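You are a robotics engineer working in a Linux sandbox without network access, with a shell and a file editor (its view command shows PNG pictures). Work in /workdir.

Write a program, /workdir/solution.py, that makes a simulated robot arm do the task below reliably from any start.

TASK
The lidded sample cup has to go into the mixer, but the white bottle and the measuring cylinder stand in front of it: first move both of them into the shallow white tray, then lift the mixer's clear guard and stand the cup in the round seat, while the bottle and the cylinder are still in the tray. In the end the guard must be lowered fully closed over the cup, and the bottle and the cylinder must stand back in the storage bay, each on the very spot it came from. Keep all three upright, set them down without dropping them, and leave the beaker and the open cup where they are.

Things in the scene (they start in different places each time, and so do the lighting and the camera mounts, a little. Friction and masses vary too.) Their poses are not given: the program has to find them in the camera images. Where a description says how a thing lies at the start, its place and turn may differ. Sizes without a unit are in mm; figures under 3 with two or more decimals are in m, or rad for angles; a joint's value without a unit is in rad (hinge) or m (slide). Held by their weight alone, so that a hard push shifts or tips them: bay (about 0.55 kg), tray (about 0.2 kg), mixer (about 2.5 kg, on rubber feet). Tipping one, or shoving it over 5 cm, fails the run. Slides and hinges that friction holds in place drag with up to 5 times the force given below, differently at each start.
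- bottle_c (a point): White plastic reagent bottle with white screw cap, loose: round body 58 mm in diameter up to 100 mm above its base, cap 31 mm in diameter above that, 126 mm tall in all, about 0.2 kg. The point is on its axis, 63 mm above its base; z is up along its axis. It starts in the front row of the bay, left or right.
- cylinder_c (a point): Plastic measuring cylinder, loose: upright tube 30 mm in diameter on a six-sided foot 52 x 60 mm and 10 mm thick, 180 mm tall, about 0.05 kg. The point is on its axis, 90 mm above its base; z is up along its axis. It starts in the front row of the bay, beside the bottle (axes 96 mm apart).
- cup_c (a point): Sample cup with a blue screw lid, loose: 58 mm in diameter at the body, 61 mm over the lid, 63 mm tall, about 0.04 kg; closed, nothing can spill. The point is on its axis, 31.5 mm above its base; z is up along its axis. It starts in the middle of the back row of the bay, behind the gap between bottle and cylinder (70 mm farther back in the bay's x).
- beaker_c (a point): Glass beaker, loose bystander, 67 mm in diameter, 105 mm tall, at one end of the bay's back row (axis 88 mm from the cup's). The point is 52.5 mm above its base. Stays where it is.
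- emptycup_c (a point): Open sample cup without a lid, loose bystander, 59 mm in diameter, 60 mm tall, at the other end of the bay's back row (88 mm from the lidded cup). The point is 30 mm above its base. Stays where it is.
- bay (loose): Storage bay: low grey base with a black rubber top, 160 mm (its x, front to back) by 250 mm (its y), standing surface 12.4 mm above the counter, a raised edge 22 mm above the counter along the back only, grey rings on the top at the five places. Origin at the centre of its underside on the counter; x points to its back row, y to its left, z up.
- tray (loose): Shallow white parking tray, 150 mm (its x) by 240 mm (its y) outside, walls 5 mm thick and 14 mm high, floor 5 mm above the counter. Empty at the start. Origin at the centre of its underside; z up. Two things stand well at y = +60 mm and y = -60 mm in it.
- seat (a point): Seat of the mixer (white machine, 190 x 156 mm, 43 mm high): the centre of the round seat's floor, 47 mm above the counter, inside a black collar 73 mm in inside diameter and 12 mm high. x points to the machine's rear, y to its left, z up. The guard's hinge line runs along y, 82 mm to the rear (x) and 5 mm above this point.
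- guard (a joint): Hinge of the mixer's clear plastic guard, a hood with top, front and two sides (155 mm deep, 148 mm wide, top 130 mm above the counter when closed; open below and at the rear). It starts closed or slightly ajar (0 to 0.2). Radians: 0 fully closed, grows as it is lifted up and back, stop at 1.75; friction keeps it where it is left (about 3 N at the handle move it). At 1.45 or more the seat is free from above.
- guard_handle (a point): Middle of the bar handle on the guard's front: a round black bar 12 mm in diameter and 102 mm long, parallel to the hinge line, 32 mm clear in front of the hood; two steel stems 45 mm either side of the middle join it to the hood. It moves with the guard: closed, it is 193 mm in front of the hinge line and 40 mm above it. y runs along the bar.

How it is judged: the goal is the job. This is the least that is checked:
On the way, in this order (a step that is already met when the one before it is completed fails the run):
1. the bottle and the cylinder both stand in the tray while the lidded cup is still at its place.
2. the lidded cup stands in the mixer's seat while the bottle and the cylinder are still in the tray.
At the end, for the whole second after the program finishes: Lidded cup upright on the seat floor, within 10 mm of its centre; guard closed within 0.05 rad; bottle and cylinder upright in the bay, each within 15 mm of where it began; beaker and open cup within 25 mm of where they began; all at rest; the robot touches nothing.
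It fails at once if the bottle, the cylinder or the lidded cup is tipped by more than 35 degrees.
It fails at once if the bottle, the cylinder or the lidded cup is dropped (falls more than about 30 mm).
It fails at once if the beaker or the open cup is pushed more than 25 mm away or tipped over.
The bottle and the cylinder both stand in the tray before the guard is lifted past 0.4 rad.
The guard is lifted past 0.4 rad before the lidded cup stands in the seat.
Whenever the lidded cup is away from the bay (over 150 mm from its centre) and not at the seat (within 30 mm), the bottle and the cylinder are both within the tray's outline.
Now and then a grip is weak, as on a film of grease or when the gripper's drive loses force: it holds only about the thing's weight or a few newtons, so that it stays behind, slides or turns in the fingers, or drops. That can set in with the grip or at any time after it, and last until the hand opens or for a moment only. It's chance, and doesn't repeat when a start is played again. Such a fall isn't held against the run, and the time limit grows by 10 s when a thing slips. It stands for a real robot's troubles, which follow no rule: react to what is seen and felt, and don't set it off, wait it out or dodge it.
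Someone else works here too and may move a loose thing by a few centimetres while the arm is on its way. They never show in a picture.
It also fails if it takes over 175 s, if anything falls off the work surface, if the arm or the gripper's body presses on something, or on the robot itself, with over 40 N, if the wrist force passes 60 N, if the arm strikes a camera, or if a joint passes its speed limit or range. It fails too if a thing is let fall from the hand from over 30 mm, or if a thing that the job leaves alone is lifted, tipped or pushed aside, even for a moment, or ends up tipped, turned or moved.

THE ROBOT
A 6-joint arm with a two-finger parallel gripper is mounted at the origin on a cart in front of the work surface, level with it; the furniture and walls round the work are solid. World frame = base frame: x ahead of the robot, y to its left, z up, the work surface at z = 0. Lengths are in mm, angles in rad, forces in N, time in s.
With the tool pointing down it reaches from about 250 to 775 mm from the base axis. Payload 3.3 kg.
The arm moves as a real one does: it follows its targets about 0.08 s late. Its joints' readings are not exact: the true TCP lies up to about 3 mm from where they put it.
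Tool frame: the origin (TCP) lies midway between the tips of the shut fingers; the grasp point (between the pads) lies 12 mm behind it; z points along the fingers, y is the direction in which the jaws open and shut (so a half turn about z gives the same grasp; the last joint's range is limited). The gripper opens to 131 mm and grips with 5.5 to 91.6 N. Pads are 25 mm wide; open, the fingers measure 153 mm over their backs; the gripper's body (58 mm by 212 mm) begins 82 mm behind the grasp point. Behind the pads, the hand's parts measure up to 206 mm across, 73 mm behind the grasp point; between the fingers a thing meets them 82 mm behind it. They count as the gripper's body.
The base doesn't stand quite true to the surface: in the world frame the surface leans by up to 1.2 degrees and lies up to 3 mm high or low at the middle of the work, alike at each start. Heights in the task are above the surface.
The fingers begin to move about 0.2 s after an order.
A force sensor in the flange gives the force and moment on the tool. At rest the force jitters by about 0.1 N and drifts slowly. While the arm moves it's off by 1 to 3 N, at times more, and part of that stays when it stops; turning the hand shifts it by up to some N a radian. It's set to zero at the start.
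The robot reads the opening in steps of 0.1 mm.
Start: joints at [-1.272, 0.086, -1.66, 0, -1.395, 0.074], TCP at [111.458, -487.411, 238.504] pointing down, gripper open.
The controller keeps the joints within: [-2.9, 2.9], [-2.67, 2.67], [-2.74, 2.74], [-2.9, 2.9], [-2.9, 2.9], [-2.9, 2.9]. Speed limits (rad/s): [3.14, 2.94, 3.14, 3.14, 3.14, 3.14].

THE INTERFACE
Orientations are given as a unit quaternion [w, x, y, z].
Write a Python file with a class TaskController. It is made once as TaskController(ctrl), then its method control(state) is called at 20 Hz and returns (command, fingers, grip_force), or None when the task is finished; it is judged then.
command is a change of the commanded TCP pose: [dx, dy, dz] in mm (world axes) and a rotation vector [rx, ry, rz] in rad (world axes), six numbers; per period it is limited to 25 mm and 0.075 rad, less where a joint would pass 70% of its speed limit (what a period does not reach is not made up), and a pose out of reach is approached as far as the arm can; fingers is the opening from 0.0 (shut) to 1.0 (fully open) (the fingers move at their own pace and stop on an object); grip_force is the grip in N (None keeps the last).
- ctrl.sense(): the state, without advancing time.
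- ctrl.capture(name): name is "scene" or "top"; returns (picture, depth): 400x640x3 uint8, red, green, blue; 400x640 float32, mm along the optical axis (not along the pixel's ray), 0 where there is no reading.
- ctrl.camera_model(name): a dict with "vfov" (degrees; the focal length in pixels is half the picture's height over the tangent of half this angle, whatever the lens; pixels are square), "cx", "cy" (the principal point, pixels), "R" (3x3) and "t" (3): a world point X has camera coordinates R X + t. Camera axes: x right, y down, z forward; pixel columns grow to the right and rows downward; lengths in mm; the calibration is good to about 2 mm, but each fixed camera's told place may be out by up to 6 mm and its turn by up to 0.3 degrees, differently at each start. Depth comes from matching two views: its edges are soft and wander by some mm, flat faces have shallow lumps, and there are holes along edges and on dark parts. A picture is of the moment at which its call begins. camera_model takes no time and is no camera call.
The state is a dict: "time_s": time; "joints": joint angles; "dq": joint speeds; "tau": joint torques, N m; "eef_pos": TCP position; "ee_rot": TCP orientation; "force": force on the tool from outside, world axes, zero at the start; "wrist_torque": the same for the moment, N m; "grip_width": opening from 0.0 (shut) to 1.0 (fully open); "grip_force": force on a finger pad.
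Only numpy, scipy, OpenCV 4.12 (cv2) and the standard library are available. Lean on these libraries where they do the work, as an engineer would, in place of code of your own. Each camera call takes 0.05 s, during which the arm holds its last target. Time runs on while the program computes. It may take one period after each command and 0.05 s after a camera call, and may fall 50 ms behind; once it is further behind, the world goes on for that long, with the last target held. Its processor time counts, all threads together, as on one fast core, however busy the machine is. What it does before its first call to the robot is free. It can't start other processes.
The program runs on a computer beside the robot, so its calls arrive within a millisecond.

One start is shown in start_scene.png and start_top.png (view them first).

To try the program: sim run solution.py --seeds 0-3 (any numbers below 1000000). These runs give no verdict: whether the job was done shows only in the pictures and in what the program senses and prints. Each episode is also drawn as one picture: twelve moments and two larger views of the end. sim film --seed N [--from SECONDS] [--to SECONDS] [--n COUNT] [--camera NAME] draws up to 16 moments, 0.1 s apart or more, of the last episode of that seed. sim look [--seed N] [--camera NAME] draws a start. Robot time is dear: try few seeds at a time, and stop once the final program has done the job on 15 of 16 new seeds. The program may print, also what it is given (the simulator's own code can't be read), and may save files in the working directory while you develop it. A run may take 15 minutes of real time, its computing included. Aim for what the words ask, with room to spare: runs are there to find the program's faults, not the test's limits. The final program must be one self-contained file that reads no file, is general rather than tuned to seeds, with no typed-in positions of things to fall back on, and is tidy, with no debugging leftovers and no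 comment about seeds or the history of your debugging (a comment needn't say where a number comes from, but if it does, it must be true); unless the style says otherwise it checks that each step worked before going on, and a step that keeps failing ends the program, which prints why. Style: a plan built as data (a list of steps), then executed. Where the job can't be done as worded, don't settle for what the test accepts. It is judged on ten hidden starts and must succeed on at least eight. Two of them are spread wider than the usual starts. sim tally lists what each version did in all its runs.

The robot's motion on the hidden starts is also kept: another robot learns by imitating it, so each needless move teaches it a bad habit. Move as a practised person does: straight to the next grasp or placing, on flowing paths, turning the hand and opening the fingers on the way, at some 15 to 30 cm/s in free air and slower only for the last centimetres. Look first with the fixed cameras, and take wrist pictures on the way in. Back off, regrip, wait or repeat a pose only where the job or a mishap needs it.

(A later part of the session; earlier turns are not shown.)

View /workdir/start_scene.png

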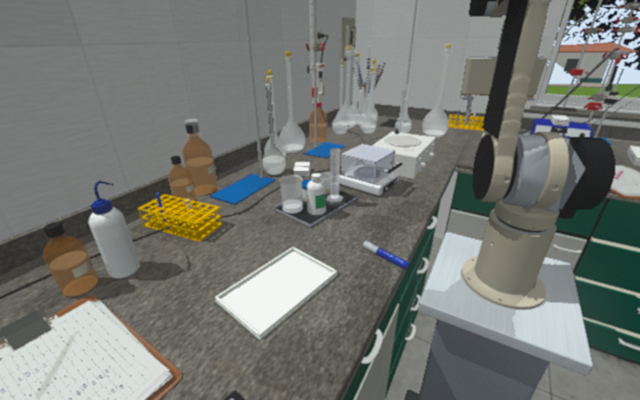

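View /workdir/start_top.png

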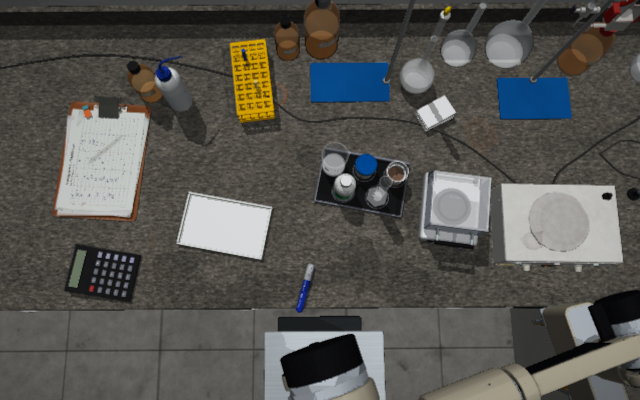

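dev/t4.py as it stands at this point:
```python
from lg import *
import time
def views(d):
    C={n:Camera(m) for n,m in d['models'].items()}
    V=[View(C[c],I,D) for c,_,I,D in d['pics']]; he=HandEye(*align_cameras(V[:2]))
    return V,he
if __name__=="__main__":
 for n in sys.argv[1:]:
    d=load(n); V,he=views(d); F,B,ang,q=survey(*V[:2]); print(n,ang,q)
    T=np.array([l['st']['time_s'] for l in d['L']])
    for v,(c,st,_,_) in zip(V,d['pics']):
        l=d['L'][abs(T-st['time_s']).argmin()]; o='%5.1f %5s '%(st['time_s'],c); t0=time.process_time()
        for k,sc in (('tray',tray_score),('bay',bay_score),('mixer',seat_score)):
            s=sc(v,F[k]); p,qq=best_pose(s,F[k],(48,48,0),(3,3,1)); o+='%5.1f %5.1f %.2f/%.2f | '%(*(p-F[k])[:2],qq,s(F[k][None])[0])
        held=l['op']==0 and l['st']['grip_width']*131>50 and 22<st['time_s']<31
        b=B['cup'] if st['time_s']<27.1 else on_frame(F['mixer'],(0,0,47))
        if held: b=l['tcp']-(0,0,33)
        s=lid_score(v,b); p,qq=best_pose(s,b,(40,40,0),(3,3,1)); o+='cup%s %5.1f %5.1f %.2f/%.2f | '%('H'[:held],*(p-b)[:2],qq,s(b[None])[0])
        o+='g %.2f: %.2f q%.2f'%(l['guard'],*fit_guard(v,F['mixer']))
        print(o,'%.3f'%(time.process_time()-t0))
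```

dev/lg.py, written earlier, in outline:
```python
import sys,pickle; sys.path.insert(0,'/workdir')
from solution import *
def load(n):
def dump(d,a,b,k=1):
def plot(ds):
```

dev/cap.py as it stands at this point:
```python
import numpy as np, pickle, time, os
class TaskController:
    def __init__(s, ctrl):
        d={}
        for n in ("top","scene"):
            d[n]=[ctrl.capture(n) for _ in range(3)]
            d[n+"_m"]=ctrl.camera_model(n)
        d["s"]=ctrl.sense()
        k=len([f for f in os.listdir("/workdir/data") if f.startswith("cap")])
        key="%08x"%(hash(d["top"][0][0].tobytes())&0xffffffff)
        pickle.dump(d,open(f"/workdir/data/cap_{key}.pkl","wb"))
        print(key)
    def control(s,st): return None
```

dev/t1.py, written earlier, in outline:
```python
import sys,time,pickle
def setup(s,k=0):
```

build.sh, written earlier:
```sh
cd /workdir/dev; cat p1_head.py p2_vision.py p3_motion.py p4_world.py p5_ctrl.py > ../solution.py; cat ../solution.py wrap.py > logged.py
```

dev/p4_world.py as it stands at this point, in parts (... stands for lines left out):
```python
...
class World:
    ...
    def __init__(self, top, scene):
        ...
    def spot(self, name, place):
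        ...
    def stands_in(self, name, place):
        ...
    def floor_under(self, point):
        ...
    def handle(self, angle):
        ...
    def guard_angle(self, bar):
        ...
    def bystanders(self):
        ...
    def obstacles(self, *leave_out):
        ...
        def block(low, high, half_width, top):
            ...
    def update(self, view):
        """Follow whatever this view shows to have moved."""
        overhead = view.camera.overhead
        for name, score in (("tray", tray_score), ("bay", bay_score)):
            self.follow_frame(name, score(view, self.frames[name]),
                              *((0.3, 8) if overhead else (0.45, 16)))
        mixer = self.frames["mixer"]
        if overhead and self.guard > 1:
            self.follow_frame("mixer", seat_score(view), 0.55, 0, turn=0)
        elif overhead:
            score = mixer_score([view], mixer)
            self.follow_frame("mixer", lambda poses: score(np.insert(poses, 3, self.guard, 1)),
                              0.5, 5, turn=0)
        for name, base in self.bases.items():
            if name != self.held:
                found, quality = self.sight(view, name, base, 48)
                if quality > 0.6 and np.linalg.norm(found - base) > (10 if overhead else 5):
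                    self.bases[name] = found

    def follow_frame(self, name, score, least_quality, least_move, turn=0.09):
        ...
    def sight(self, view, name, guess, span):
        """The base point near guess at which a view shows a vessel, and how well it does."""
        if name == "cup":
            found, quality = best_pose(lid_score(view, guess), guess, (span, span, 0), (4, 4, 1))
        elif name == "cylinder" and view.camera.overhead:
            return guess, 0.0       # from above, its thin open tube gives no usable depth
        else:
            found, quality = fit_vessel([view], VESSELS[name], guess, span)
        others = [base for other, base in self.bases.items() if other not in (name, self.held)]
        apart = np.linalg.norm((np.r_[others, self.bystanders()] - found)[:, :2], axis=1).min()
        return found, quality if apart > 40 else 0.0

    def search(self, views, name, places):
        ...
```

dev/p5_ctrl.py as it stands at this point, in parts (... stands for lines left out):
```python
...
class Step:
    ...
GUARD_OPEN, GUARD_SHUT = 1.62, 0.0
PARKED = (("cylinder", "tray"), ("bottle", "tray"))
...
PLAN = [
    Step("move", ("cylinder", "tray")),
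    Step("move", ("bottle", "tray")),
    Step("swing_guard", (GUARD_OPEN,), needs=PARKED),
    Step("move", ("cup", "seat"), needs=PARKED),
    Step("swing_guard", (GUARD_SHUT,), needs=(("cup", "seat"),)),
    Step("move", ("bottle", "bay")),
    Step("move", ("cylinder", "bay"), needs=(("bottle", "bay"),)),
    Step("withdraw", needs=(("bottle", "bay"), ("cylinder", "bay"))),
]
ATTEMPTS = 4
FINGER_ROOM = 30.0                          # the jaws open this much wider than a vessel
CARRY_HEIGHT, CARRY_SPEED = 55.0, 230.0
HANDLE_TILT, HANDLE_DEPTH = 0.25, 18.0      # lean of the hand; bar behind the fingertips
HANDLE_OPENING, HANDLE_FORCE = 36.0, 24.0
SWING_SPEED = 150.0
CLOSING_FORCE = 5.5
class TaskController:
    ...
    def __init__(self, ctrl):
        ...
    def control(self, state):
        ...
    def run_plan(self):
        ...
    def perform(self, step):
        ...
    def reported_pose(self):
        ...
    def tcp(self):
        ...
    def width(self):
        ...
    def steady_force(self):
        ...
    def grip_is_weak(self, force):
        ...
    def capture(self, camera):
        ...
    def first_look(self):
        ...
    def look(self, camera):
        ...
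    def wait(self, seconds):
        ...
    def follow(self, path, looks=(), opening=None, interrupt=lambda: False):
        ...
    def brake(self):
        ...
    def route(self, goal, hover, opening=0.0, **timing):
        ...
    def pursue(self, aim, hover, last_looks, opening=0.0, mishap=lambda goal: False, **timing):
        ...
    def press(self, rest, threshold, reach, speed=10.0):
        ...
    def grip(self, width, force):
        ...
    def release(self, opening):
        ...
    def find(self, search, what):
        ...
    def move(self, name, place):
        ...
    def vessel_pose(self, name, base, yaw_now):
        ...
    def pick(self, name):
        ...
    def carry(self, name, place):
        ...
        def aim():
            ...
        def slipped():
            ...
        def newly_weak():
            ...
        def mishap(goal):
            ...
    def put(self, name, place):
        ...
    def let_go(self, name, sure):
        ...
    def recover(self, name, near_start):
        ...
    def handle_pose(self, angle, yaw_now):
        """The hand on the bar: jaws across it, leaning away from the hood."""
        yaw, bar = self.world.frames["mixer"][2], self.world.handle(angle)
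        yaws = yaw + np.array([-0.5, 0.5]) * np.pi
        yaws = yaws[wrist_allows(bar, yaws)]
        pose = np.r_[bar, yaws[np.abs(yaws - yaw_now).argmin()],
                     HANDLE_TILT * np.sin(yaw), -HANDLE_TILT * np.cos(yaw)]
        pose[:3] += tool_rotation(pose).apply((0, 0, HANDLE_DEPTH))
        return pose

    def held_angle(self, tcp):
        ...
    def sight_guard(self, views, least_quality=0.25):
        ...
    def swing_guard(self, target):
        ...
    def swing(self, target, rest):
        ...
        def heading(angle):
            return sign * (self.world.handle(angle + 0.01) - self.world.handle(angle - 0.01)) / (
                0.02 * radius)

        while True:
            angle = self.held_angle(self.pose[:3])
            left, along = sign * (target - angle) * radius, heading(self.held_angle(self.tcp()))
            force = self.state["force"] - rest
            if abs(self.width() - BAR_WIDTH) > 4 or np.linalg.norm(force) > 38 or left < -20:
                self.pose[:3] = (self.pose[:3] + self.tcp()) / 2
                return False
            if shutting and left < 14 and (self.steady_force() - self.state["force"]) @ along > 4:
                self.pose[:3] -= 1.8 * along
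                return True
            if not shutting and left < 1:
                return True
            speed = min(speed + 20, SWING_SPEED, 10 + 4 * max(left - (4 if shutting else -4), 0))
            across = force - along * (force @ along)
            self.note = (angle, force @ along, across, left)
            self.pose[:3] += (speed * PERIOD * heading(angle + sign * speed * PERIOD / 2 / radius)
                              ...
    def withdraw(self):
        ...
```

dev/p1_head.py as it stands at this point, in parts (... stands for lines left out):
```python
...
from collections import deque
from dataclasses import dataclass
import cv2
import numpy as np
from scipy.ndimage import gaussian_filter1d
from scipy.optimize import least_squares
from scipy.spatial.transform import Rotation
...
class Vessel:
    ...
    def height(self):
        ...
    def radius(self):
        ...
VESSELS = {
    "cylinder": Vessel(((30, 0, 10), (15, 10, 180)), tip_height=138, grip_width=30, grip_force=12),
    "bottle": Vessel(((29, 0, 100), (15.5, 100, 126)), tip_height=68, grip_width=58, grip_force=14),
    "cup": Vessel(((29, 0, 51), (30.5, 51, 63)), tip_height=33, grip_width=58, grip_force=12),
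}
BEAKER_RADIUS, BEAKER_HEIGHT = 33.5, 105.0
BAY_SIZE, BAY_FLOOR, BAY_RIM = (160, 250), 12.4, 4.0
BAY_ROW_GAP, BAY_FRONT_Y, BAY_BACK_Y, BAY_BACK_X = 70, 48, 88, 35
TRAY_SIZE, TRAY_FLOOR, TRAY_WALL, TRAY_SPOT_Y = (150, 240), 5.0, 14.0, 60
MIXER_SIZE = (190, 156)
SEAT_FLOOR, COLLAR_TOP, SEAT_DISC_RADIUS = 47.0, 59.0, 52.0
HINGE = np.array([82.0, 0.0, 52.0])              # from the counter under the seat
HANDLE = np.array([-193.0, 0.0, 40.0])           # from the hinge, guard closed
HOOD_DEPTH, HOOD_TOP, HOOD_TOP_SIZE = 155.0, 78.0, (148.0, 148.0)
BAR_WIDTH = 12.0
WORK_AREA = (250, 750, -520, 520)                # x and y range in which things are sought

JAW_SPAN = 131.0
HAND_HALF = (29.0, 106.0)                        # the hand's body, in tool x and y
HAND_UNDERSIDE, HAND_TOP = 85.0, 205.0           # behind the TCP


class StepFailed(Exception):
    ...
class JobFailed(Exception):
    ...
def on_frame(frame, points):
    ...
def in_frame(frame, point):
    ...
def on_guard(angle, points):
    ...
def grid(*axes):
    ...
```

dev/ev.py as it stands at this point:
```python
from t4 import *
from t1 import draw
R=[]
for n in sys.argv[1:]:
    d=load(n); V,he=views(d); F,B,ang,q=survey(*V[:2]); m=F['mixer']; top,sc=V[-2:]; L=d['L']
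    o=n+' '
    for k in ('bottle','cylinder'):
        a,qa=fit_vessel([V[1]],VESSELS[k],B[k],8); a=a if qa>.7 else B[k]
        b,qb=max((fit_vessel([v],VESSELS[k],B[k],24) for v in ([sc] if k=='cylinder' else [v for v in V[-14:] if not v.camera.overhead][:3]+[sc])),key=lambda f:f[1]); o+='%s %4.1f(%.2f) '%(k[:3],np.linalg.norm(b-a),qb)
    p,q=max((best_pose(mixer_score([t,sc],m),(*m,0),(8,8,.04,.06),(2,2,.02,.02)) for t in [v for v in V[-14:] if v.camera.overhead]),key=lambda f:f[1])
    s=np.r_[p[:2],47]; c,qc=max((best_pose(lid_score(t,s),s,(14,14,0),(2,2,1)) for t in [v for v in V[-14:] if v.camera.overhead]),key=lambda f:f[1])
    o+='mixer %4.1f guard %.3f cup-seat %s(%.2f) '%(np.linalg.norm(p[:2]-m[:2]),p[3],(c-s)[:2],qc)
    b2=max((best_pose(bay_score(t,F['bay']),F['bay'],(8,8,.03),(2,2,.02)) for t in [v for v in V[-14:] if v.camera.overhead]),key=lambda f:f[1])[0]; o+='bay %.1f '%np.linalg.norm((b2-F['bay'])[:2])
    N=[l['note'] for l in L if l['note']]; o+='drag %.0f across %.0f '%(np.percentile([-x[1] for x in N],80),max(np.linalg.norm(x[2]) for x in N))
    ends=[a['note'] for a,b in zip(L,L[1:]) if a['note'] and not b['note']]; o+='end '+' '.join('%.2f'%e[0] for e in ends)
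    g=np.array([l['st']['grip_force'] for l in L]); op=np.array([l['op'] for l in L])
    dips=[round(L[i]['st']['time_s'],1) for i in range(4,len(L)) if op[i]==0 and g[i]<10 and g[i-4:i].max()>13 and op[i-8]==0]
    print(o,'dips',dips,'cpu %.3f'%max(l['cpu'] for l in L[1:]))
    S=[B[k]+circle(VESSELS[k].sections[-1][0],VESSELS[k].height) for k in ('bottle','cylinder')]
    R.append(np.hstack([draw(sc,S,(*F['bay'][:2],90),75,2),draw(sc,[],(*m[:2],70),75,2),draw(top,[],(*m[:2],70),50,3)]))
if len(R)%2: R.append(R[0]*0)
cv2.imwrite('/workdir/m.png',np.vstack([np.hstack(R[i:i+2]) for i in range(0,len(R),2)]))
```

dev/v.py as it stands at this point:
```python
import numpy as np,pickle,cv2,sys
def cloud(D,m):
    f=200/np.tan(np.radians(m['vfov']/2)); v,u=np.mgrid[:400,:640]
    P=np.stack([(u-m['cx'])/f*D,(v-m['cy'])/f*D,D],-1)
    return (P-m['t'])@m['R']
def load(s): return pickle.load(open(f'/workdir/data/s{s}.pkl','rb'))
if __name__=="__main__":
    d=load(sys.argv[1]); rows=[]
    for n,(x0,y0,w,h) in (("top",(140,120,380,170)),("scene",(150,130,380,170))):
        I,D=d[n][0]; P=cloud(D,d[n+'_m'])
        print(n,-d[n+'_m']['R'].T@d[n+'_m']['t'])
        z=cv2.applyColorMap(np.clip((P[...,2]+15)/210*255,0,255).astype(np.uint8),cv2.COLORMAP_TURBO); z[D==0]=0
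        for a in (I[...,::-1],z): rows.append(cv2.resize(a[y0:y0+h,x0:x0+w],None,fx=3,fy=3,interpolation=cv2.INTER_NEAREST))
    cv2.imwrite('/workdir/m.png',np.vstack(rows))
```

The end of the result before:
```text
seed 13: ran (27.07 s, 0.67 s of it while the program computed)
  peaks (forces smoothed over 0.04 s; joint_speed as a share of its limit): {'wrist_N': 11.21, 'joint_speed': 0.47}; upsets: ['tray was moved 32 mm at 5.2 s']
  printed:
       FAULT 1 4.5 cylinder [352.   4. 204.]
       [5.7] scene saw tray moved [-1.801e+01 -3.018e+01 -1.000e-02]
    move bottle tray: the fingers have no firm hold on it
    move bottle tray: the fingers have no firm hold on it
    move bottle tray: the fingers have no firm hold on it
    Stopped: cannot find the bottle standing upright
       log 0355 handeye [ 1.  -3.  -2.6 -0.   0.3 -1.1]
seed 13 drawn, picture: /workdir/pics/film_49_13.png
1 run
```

```bash
cd /workdir; python3 dev/lg.py 0355 4.6 5.0; python3 dev/lg.py 0355 6.2 7.8;  python3 dev/lg.py 0355 10.6 12.3
```

View /workdir/pics/film_49_13.png

```text
4.60 [351.8  42.1 201.6] [352.1  14.8 204.1] w30.1 g12.0 [ 0.1 -1.   0.2] 
4.65 [352.5  53.4 201.4] [351.6  26.  203.9] w30.1 g12.0 [ 0.8 -0.2 -0.3] 
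4.70 [353.3  64.6 201.3] [350.8  37.  203.3] w30.1 g12.0 [-0.4 -0.4 -0.6] 
4.75 [354.2  75.9 201.1] [350.4  48.  202.8] w30.1 g12.0 [-0.9 -0.3 -1.1] 
4.80 [355.1  87.2 200.9] [350.4  59.1 202.6] w30.1 g12.0 [-0.9  0.  -0.3] 
4.85 [356.2  98.4 200.7] [351.3  70.3 202.4] w30.1 g12.0 [-0.6  0.2 -0.8] 
4.90 [357.2 109.7 200.5] [352.3  81.6 202.3] w30.1 g12.0 [ 0.6 -0.6 -1.4] 
4.95 [358.4 121.  200.3] [353.4  92.8 202.2] w30.1 g12.0 [-0.1 -0.4 -0.9] 
5.00 [359.6 132.3 200.1] [354.4 104.1 202. ] w30.1 g12.0 [-0.7 -0.2 -0.2] 
6.25 [378.5 353.7 160.9] [378.8 354.6 174.1] w30.1 g12.0 [0.6 0.9 0. ] 
6.30 [378.5 353.8 157.7] [378.8 354.4 169.1] w30.1 g12.0 [ 0.5  0.7 -0. ] 
6.35 [378.5 353.8 155.1] [378.9 354.2 164.2] w30.1 g12.0 [ 0.7  0.1 -0.8] 
6.40 [378.5 353.9 153. ] [378.6 353.7 160.1] w30.1 g12.0 [1.2 0.2 0. ] 
6.45 [378.5 353.9 151.2] [378.4 353.4 157. ] w30.1 g12.0 [ 0.7 -0.2 -0.5] 
6.50 [378.5 353.9 149.7] [378.4 353.4 154.6] w30.1 g12.0 [ 0.7  0.2 -0.8] 
6.55 [378.5 353.9 148.6] [378.6 353.6 152.8] w30.1 g12.0 [ 1.2  0.  -0.5] 
6.60 [378.5 353.9 147.6] [378.7 353.7 151.3] w30.1 g12.0 [ 0.2  0.2 -0.5] 
6.65 [378.5 354.  146.9] [378.8 353.7 150. ] w30.1 g12.0 [ 0.2  0.1 -0.6] 
6.70 [378.5 354.  146.2] [378.8 353.7 149. ] w30.1 g12.0 [ 0.2  0.1 -0.6] 
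6.75 [378.5 354.  146. ] [378.9 353.6 148. ] w30.1 g12.0 [ 0.1 -0.1 -0.2] 
6.80 [378.5 354.  145.5] [378.9 353.6 147.3] w30.1 g12.0 [ 0.3  0.1 -0.5] 
6.85 [378.5 354.  145. ] [378.8 353.6 146.7] w30.1 g12.0 [ 0.  -0.2 -0.3] 
6.90 [378.5 354.  144.5] [378.7 353.6 146.3] w30.1 g12.0 [-0.2 -0.1 -0.1] 
6.95 [378.5 354.  144. ] [378.7 353.8 145.9] w30.1 g12.0 [-0.1  0.4 -0.3] 
7.00 [378.5 354.  143.5] [378.7 353.8 145.4] w30.1 g12.0 [ 0.5 -0.2 -0.1] 
7.05 [378.5 354.  143. ] [378.6 353.8 144.8] w30.1 g12.0 [ 0.7 -0.7  0.1] 
7.10 [378.5 354.  144.8] [378.7 354.  144.5] w30.1 g12.0 [-0.3  1.1 10.4] 
7.15 [378.5 354.  144.8] [378.8 354.1 144.6] w30.1 g12.0 [-1.   0.3 11.6] 
7.25 [378.5 354.  144.8] [378.7 354.1 144.6] w30.1 g12.0 [-1.2  0.  11.6] 
7.30 [378.5 354.  144.8] [378.7 354.2 144.6] w30.1 g12.0 [-1.   0.1 11.5] 
7.35 [378.5 354.  144.8] [378.7 354.1 144.6] w35.1 g0.0 [1.  0.5 1.8] 
7.40 [378.5 354.  144.8] [378.7 354.1 144.5] w44.5 g0.0 [0.7 0.4 1.2] 
7.45 [378.5 354.  146. ] [378.6 354.3 144.5] w54.0 g0.0 [0.5 0.1 0.6] 
7.55 [378.5 354.  147.4] [378.6 354.3 144.5] w59.3 g0.0 [ 0.6 -0.1  0.5] 
7.60 [378.5 354.  149.5] [378.5 354.1 144.5] w59.8 g0.0 [0.7 0.1 0.8] 
7.65 [378.5 354.  152.6] [377.7 353.3 144.5] w59.9 g0.0 [0.6 0.4 0.4] 
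7.70 [378.5 354.  157.4] [376.8 352.4 145. ] w60.0 g0.0 [ 0.7 -0.  -1.1] 
7.75 [378.5 353.9 163.8] [376.5 352.  147.2] w60.0 g0.0 [ 0.5 -0.1 -0.7] 
7.80 [378.5 353.8 172. ] [376.5 352.2 151.5] w60.0 g0.0 [ 0.3  0.9 -0.7] 
10.60 [ 355.5 -299.2  165.7] [ 354.9 -266.1  178.7] w88.0 g0.0 [ 1.  -1.8  0.6] 
10.70 [ 355.3 -303.4  158.7] [ 354.7 -288.3  174.7] w88.0 g0.0 [ 1.7 -1.4  2.1] 
10.75 [ 355.2 -305.7  149.1] [ 354.5 -295.2  171.2] w88.0 g0.0 [ 0.9 -1.9  1.1] 
10.80 [ 355.2 -306.6  137.6] [ 354.8 -301.2  165.4] w88.0 g0.0 [-0.6 -1.1 -0.4] 
10.85 [ 355.2 -306.8  125.6] [ 356.2 -305.9  158.1] w88.0 g0.0 [ 1.8 -2.7  1.3] 
10.90 [ 355.2 -306.9  115.4] [ 357.3 -308.4  148.6] w88.0 g0.0 [ 1.7 -2.3  1.4] 
10.95 [ 355.2 -306.9  106.9] [ 357.4 -309.   137.1] w88.0 g0.0 [ 1.1 -2.   1.3] 
11.00 [ 355.2 -306.9  100.2] [ 356.6 -308.5  125.4] w88.0 g0.0 [ 0.5 -1.7 -1.3] 
11.05 [ 355.2 -306.9   94.9] [ 355.6 -308.   115.2] w88.0 g0.0 [ 0.2 -0.2 -1.3] 
11.10 [ 355.2 -306.9   90.8] [ 355.1 -307.7  107. ] w88.0 g0.0 [ 0.7 -1.3 -0.7] 
11.15 [ 355.2 -306.9   87.7] [ 355.1 -307.8  100.8] w88.0 g0.0 [ 1.3 -1.5 -1.1] 
11.20 [ 355.2 -306.9   85.2] [ 355.3 -308.1   96. ] w88.0 g0.0 [ 2.1 -1.5 -0.6] 
11.25 [ 355.2 -306.9   83.3] [ 355.5 -308.2   92.2] w88.0 g0.0 [ 1.5 -1.6  0.4] 
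11.30 [ 355.2 -306.9   81.8] [ 355.6 -308.1   89. ] w88.0 g0.0 [ 1.4 -0.9  0.8] 
11.35 [ 355.2 -306.9   80.5] [ 355.7 -307.9   86.5] w88.0 g0.0 [ 1.3 -1.6  0.3] 
11.40 [ 355.2 -306.9   80.4] [ 355.6 -307.8   84.4] w88.0 g0.0 [ 1.3 -1.7  0.2] 
11.45 [ 355.2 -306.9   80.4] [ 355.5 -307.6   82.8] w88.0 g0.0 [ 1.3 -1.5 -0. ] 
11.50 [ 355.2 -306.9   80.4] [ 355.4 -307.4   81.6] w30.1 g5.5 [ 0.6 -1.4 -0.5] 
11.60 [ 355.2 -306.9   80.4] [ 355.3 -307.2   81.3] w30.1 g5.5 [ 0.9 -1.7  0.4] 
11.65 [ 355.2 -306.9   80.4] [ 355.4 -307.3   81.3] w30.1 g5.5 [ 0.7 -1.8  0.1] 
11.70 [ 355.2 -306.9   80.4] [ 355.5 -307.3   81.3] w30.1 g5.5 [ 0.9 -1.8  0.2] 
11.75 [ 355.2 -306.9   80.4] [ 355.4 -307.3   81.2] w30.1 g14.0 [ 0.9 -1.8  0.1] 
11.80 [ 355.2 -306.9   80.4] [ 355.5 -307.3   81.3] w30.1 g14.0 [1.4 1.6 4.4] 
11.85 [ 355.2 -306.9   80.4] [ 355.5 -307.2   81.2] w58.0 g13.8 [ 1.3 -2.   0.5] 
11.95 [ 355.2 -306.9   80.4] [ 355.5 -307.2   81.2] w58.0 g13.8 [ 0.9 -2.6  1.9] 
12.00 [ 355.2 -306.9   80.4] [ 355.5 -307.2   81.2] w58.0 g13.8 [ 0.9 -2.4  1.9] 
12.05 [ 355.2 -306.9   80.4] [ 355.5 -307.1   81.1] w63.0 g0.1 [ 1.  -2.1  0.1] 
12.10 [ 355.2 -306.9   80.4] [ 355.3 -307.1   81. ] w72.5 g0.0 [ 1.1 -1.9 -0. ] 
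12.15 [ 355.2 -306.9   81.5] [ 355.1 -307.2   80.9] w81.9 g0.0 [ 0.6 -1.8 -0.1] 
12.25 [ 355.2 -306.9   82.9] [ 355.1 -307.2   80.9] w87.3 g0.0 [ 1.2 -1.8  0.3] 
12.30 [ 355.2 -306.9   85. ] [ 355.1 -307.2   80.9] w87.7 g0.0 [ 0.9 -2.1  0.2]
```

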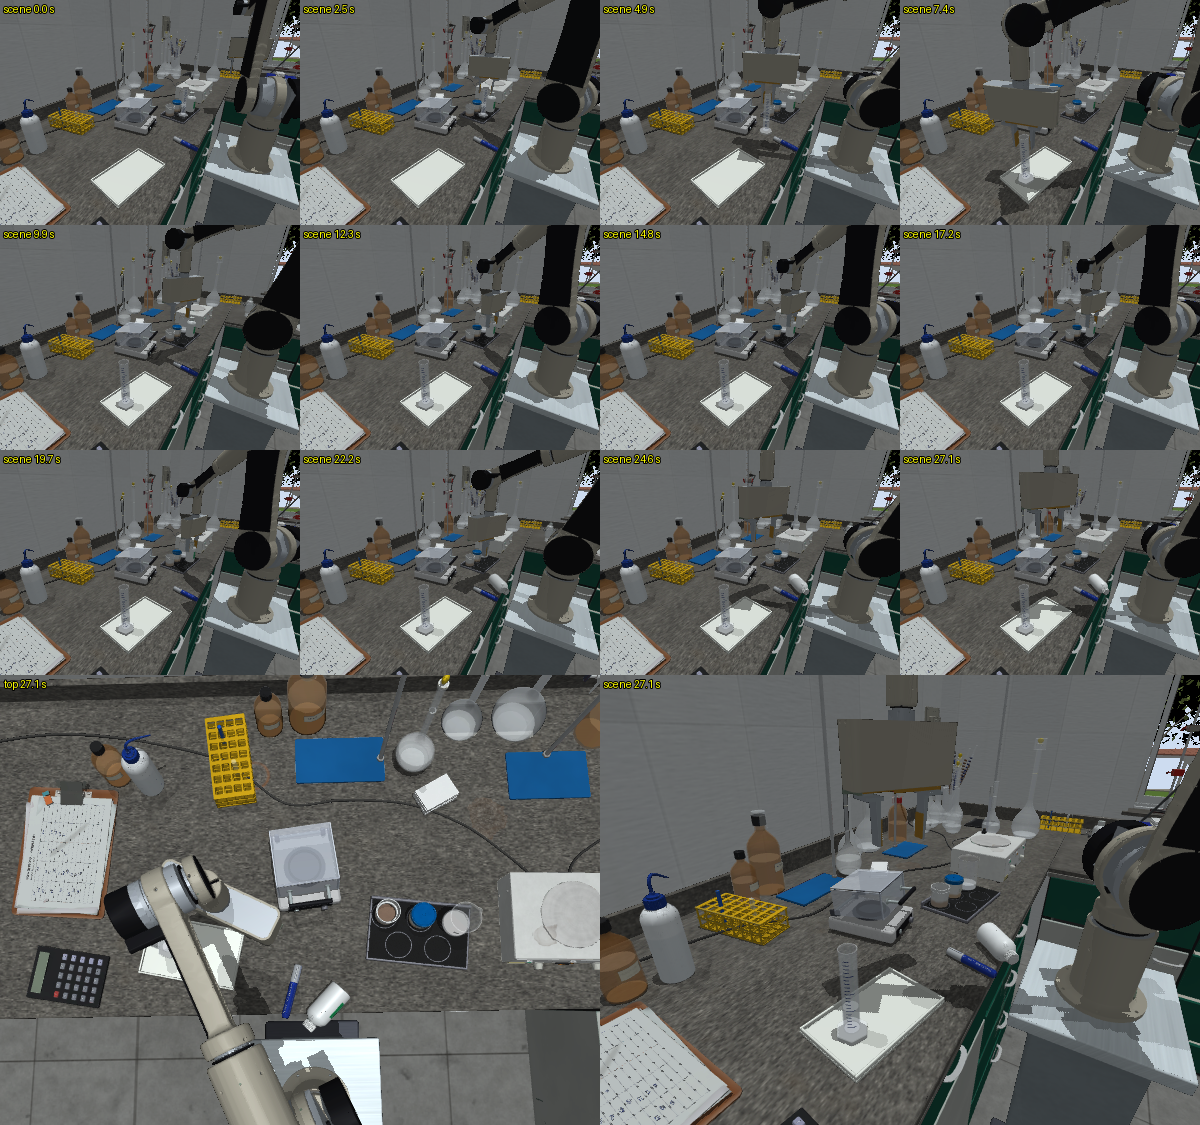

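```bash
cd /workdir/dev; cat > inj.py <<'E'

_Logged = TaskController
class TaskController(_Logged):
    """Loosens the fingers: FAULTS[thing, n] = (delay, duration, extra mm, hide pad force)."""
    fault=None; count={}
    def grip(s,w,f):
        r=yield from super().grip(w,f)
        k=s.world.held or 'bar'; s.count[k]=s.count.get(k,0)+1
        s.fault=FAULTS.get((k,s.count[k])); s.t0=s.state['time_s']; s.w0=s.width(); s.said=0; return r
    def control(s,st):
        if s.opening>0: s.fault=None
        if s.fault:
            st=dict(st,grip_width=min(st['grip_width'],s.w0/131))
            if s.fault[3]: st['grip_force']=s.grip_force
        c=super().control(st)
        if c is not None and s.fault and s.opening==0:
            a,b,x,_=s.fault; t=st['time_s']-s.t0
            if a<=t<a+b:
                if not s.said: print('   FAULT',round(st['time_s'],1),s.world.held,s.tcp().round()); s.said=1
                return c[0],(s.w0+x)/131,c[2]
        return c
E
mk(){ (cat logged.py; echo "FAULTS=$2"; cat inj.py) > $1; }
mk fb.py "{('cylinder',1):(1.5,.05,1.2,1),('bottle',1):(1.4,.05,1.2,1),('bar',1):(0,.9,20,1),('cup',1):(0,.4,1.5,1),('cup',2):(1.0,.05,1,1),('bar',3):(1.5,.9,22,1),('cylinder',2):(1.4,.05,1.2,0)}"
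cd ..; sim run dev/fb.py --seeds 13
```

```text
seed 13: ran (9.55 s, 0.3 s of it while the program computed)
  peaks (forces smoothed over 0.04 s; joint_speed as a share of its limit): {'wrist_N': 5.41, 'joint_speed': 0.26}
  printed:
       FAULT 4.5 cylinder [352.   4. 204.]
    Stopped: cannot find the cylinder standing upright
       log 5593 handeye [ 0.7 -3.2 -2.2  0.4 -0.  -0.1]
seed 13 drawn, picture: /workdir/pics/film_50_13.png
1 run
```

```bash
cd /workdir/dev; cat >> inj.py <<'E'
    def vessel_pose(s,name,base,yaw):
        p=super().vessel_pose(name,base,yaw)
        if s.world.held is None: p[2]+=HIGH.get((name,s.count.get(name,0)+1),0)
        return p
E
mk(){ (cat logged.py; echo "FAULTS=$2"; echo "HIGH=$3"; cat inj.py) > $1; }
mk fb.py "{('bar',1):(0,.9,20,1),('cup',1):(0,.4,1.5,1),('bar',3):(1.5,.9,22,1)}" "{('cylinder',1):25,('bottle',1):18,('cup',2):12,('bottle',2):8}"
cd ..; sim run dev/fb.py --seeds 13
```

```text
seed 13: stopped at 40.51 s: the force at the wrist passed 60 N (40.51 s, 0.42 s of it while the program computed)
  peaks (forces smoothed over 0.04 s; joint_speed as a share of its limit): {'wrist_N': 60.12, 'joint_speed': 0.47}; upsets: ['tray was moved 32 mm at 5.2 s']
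  printed:
       [5.6] scene saw tray moved [-17.15 -30.52  -0.  ]
       FAULT 19.1 None [464.   2.  97.]
    swing_guard 1.62: the guard is at 0.81 rad
       [24.4] top saw mixer moved [6.36 2.59 0.  ]
       FAULT 27.8 cup [ 437. -267.   46.]
    move cup seat: it slipped in the fingers
    move cup seat: it does not stand on its spot
seed 13 drawn, picture: /workdir/pics/film_51_13.png
1 run
```

```bash
cd /workdir; sim film --seed 13 --from 33 --to 40.5 --n 16 --camera scene
```

View /workdir/pics/film_51_13.png

View /workdir/pics/part_5_13.png

```text
picture: /workdir/pics/part_5_13.png
```

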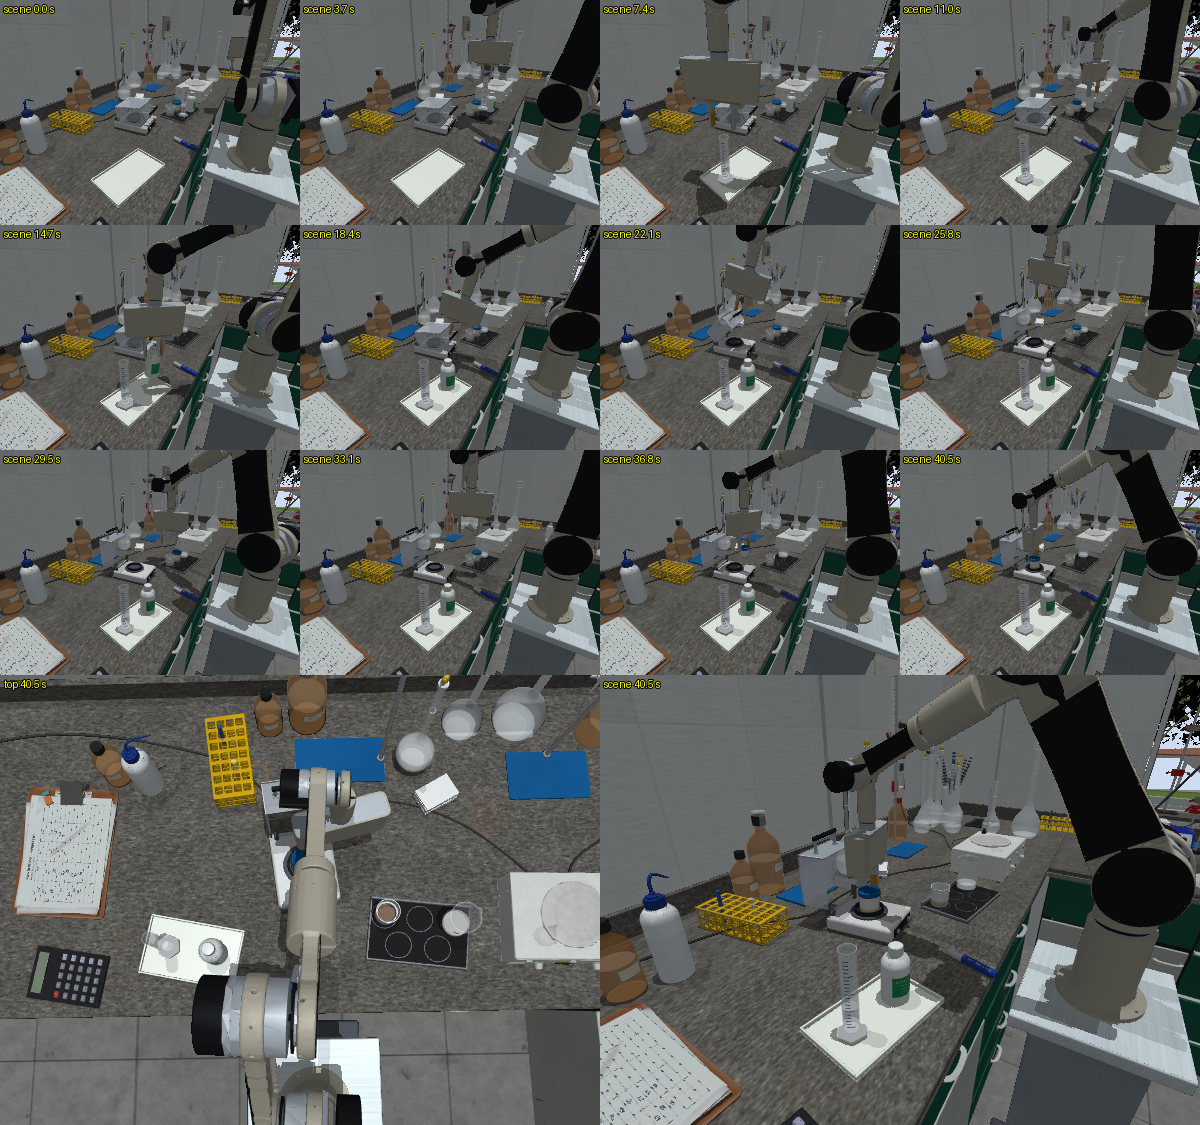

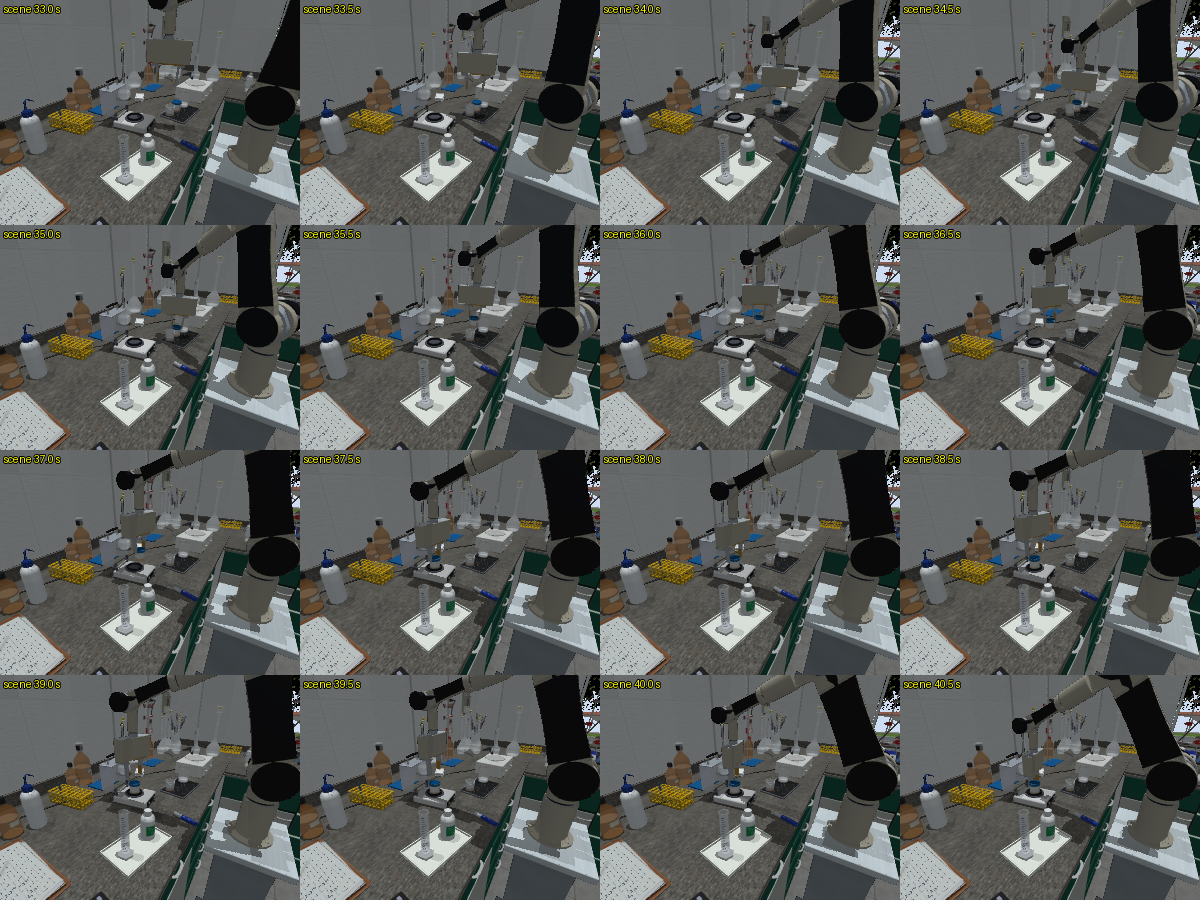

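```bash
cd /workdir/dev; python3 - <<'E'
t=open('p4_world.py').read()
t=t.replace('''(span, span, 0), (4, 4, 1))
        elif''','''(span, span, 0), (4, 4, 1))
            lid = found + circle(14, VESSELS[name].height)[None]
            if np.mean(np.abs(view.beyond(lid)) < 13) < 0.5:
                return guess, 0.0   # blue, but not at that distance
        elif''')
open('p4_world.py','w').write(t)
E
sh build.sh; cat > t6.py <<'E'
from t4 import *
# replay search() on logged views: wherever it reports a find, how far off is it?
for n in sys.argv[1:]:
    d=load(n); V,he=views(d); W=World(*V[:2]); B0=dict(W.bases); W.frames=d['frames']; T=np.array([l['st']['time_s'] for l in d['L']])
    op=np.array([l['op'] for l in d['L']]); rel=np.flatnonzero((op[1:]>0)&(op[:-1]==0))+1; gr=np.flatnonzero((op[1:]==0)&(op[:-1]>0))+1
    names=['cylinder','bottle',None,'cup',None,'bottle','cylinder']; fl=[5,5,0,47,0,12.4,12.4]; res={}
    for v,p in zip(V,d['pics']):
        t=p[1]['time_s']; B=dict(B0); held=None
        for k in range(7):
            if names[k] and t>T[gr[k]]:
                if t>T[rel[k]]+.15: B[names[k]]=np.r_[d['L'][rel[k]]['tcp'][:2],fl[k]]
                else: held=names[k]
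        for name in B:
            if name==held or (name=='cup' and t>T[gr[4]]): continue
            W.bases=dict(B); ok=W.search([v],name,[B[name]+(30,-25,0)]); e=np.linalg.norm(W.bases[name]-B[name])
            r=res.setdefault((name,p[0]),[0,0,0]); r[0]+=1; r[1]+=ok; r[2]=max(r[2],round(float(e),1))
            if e>10: print('   BAD',n,round(t,1),p[0],name,W.bases[name]-B[name])
    print(n,{k[0][:3]+k[1][0]:v for k,v in res.items()})
E
OMP_NUM_THREADS=1 python3 t6.py 6621 1607 6361 8019 5211 3278 4179
mk(){ (cat logged.py; echo "FAULTS=$2"; echo "HIGH=$3"; cat inj.py) > $1; }
mk fb.py "{('bar',2):(1.5,.9,22,1),('bottle',2):(0,.4,1.5,0)}" "{('cup',1):12,('cylinder',2):25}"
cd ..; sim run dev/fb.py --seeds 13
```

```text
6621 {'cupt': [14, 11, 0.8], 'bott': [21, 19, 4.5], 'cylt': [21, 0, 0], 'cups': [17, 8, 4.3], 'bots': [26, 23, 3.6], 'cyls': [26, 22, 4.6]}
1607 {'cupt': [15, 14, 1.7], 'bott': [23, 19, 4.7], 'cylt': [23, 0, 0], 'cups': [17, 2, 3.3], 'bots': [26, 21, 6.4], 'cyls': [26, 21, 4.1]}
6361 {'cupt': [15, 14, 0.9], 'bott': [23, 20, 3.9], 'cylt': [23, 0, 0], 'cups': [17, 0, 0], 'bots': [26, 25, 2.5], 'cyls': [26, 22, 2.5]}
8019 {'cupt': [15, 12, 0.7], 'bott': [23, 23, 4.1], 'cylt': [23, 0, 0], 'cups': [17, 1, 3.2], 'bots': [26, 26, 6.5], 'cyls': [26, 26, 3.7]}
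5211 {'cupt': [17, 16, 2.4], 'bott': [23, 19, 6.8], 'cylt': [22, 0, 0], 'cups': [19, 2, 2.4], 'bots': [27, 20, 4.7], 'cyls': [27, 27, 3.0]}
3278 {'cupt': [15, 14, 1.3], 'bott': [23, 20, 5.7], 'cylt': [23, 0, 0], 'cups': [17, 0, 0], 'bots': [26, 26, 4.1], 'cyls': [26, 24, 3.4]}
4179 {'cupt': [11, 9, 0.5], 'bott': [17, 13, 4.6], 'cylt': [17, 0, 0], 'cups': [13, 7, 3.3], 'bots': [19, 19, 2.3], 'cyls': [19, 17, 4.7]}
seed 13: ran (58.66 s, 0.76 s of it while the program computed)
  peaks (forces smoothed over 0.04 s; joint_speed as a share of its limit): {'wrist_N': 34.99, 'joint_speed': 0.47}; upsets: ['tray was moved 32 mm at 5.2 s']
  printed:
       [5.7] scene saw tray moved [-1.801e+01 -3.018e+01 -1.000e-02]
       centred [1.4 0.2 0.4]
       FAULT 33.5 None [517.   8. 186.]
       [38.8] top saw mixer moved [-6.69 -0.97  0.  ]
       FAULT 39.3 bottle [354. 236.  74.]
    move bottle bay: it slipped in the fingers
       log 1269 handeye [ 0.9 -3.6 -2.9 -0.3  1.  -1.5]
seed 13 drawn, picture: /workdir/pics/film_52_13.png
1 run
```

```bash
cd /workdir/dev; OMP_NUM_THREADS=1 python3 ev.py 1269; python3 - <<'E'
from lg import *
import glob
d=load('1269'); F=np.array([np.linalg.norm(l['st']['force']) for l in d['L']])
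print([(round(l['st']['time_s'],1),round(f)) for l,f in zip(d['L'],F) if f>22][::2])
for n in ('6621','1607','6361','8019','5211','3278'):
    Q=np.array([l['st']['joints'] for l in pickle.load(open(f'../runs/r{n}.pkl','rb'))['L']]); print(Q.min(0).round(2).tolist(),Q.max(0).round(2).tolist())
t=open('p5_ctrl.py').read()
t=t.replace("            self.note = (angle, force @ along, across, left)\n","")
t=t.replace("        yaws = yaws[wrist_allows(bar, yaws)]\n","""        yaws = yaws[wrist_allows(self.world.handle(GUARD_SHUT), yaws)
                    & wrist_allows(self.world.handle(GUARD_OPEN), yaws)]
""")
open('p5_ctrl.py','w').write(t)
t=open('p4_world.py').read()
t=t.replace('''                if quality > 0.6 and np.linalg.norm(found - base) > (10 if overhead else 5):
''','''                least_move = (2 if name == "cup" else 10) if overhead else 5
                if quality > 0.6 and np.linalg.norm(found - base) > least_move:
''').replace("view.beyond(lid)) < 13","view.beyond(lid)) < 22")
open('p4_world.py','w').write(t)
t=open('p1_head.py').read().replace("(250, 750, -520, 520)","(244, 770, -550, 550)"); open('p1_head.py','w').write(t)
t=open('ev.py').read()
a=t.index("    N=[l['note']"); b=t.index("    g=np.array")
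t=t[:a]+"    o+='j6 %.2f'%max(abs(l['st']['joints'][5]) for l in L)\n"+t[b:]; t=t.replace("g[i]<10 and g[i-4:i].max()>13","g[i]<7 and g[i-4:i].max()>11")
open('ev.py','w').write(t)
E
sh build.sh; OMP_NUM_THREADS=1 python3 t6.py 6621 6361 8019 3278
cd ..; sim run dev/cap.py --seeds 24-55 > dev/cap.log; python3 - <<'E'
import re,os
t=open('dev/cap.log').read()
for s,k in re.findall(r'seed (\d+):.*?printed:\s+(\w+)',t,re.S): os.rename(f'data/cap_{k}.pkl',f'data/s{s}.pkl')
E
cd dev; cat > t7.py <<'E'
from t1 import *
Q=[];T=[]
for s in range(56):
    V,(lean,o)=setup(s); F,B,ang,q=survey(*V); Q.append([*q.values(),ang,*in_frame(F['bay'],B['cup'])[:2],*abs(in_frame(F['bay'],B['bottle'])[:2]),*abs(in_frame(F['bay'],B['cylinder'])[:2]),*np.degrees(lean.as_rotvec()[:2]),o[2]]); m=F['mixer']
    S=[on_frame(F['tray'],rectangle(TRAY_SIZE,0,11)),on_frame(F['bay'],rectangle(BAY_SIZE,0,12)),on_frame(m,circle(52,47)),on_frame(m,on_guard(ang,HANDLE+grid([0],[-51,0,51],[0])))]+[B[n]+circle(VESSELS[n].sections[-1][0],VESSELS[n].height) for n in B]
    I=V[0].picture[...,::-1].copy()
    for P in S:
        for x,y in zip(*V[0].camera.project(P)[:2]): I[int(y+.5),int(x+.5)]=(0,0,255); cv2.circle(I,(int(x+.5),int(y+.5)),1,(0,0,255))
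    T.append(I[110:290,110:540])
np.set_printoptions(precision=2); print(list(q)); print(np.min(Q,0)); print(np.max(Q,0))
cv2.imwrite('/workdir/m.png',np.vstack([np.hstack(T[i:i+4]) for i in range(24,56,4)]))
E
OMP_NUM_THREADS=1 python3 t7.py
```

View /workdir/m.png

```text
1269 bot  0.9(0.96) cyl  0.0(0.83) mixer  6.2 guard -0.005 cup-seat [-2.8 -2.8](0.14) bay 0.1 drag 8 across 15 end 1.61 -0.05 dips [39.5, 39.6, 39.6, 39.7] cpu 0.152
[(27.6, 24), (40.0, 38), (40.2, 34), (55.0, 24), (55.1, 24)]
[-1.27, -0.26, -2.19, -0.28, -1.41, -0.14] [0.97, 0.39, -1.34, 0.02, -0.87, 2.79]
[-1.27, -0.21, -2.2, -0.25, -1.4, -0.0] [0.98, 0.38, -1.4, 0.03, -0.81, 2.55]
[-1.27, -0.3, -2.21, -0.1, -1.43, -1.82] [0.81, 0.51, -1.17, 0.02, -0.74, 1.95]
[-1.27, -0.16, -2.08, -0.28, -1.45, -1.91] [0.97, 0.51, -1.16, 0.02, -0.88, 1.24]
[-1.27, -0.24, -2.2, -0.12, -1.41, 0.07] [0.61, 0.49, -1.2, 0.02, -0.75, 2.54]
[-1.27, -0.3, -2.19, -0.05, -1.43, -0.32] [0.72, 0.53, -1.13, 0.04, -0.74, 2.53]
6621 {'cupt': [14, 11, 1.0], 'bott': [21, 19, 4.3], 'cylt': [21, 0, 0], 'cups': [17, 8, 4.5], 'bots': [26, 23, 3.4], 'cyls': [26, 22, 4.6]}
6361 {'cupt': [15, 14, 0.6], 'bott': [23, 20, 4.3], 'cylt': [23, 0, 0], 'cups': [17, 0, 0], 'bots': [26, 25, 2.6], 'cyls': [26, 22, 2.7]}
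8019 {'cupt': [15, 12, 0.4], 'bott': [23, 23, 5.8], 'cylt': [23, 0, 0], 'cups': [17, 1, 3.1], 'bots': [26, 25, 6.5], 'cyls': [26, 26, 3.6]}
3278 {'cupt': [15, 14, 0.7], 'bott': [23, 20, 5.2], 'cylt': [23, 0, 0], 'cups': [17, 0, 0], 'bots': [26, 26, 3.9], 'cyls': [26, 24, 3.4]}
['tray', 'mixer', 'cup', 'bay', 'bottle', 'cylinder']
[ 0.77  0.46  0.8   0.53  0.76  0.36  0.   31.48 -3.07 34.   42.73 33.65 44.88  0.64 -0.14 -5.65]
[ 0.92  0.8   0.84  0.78  0.97  0.97  0.2  36.26  2.39 40.21 51.35 41.22 50.44  1.05  0.24  2.75]
```

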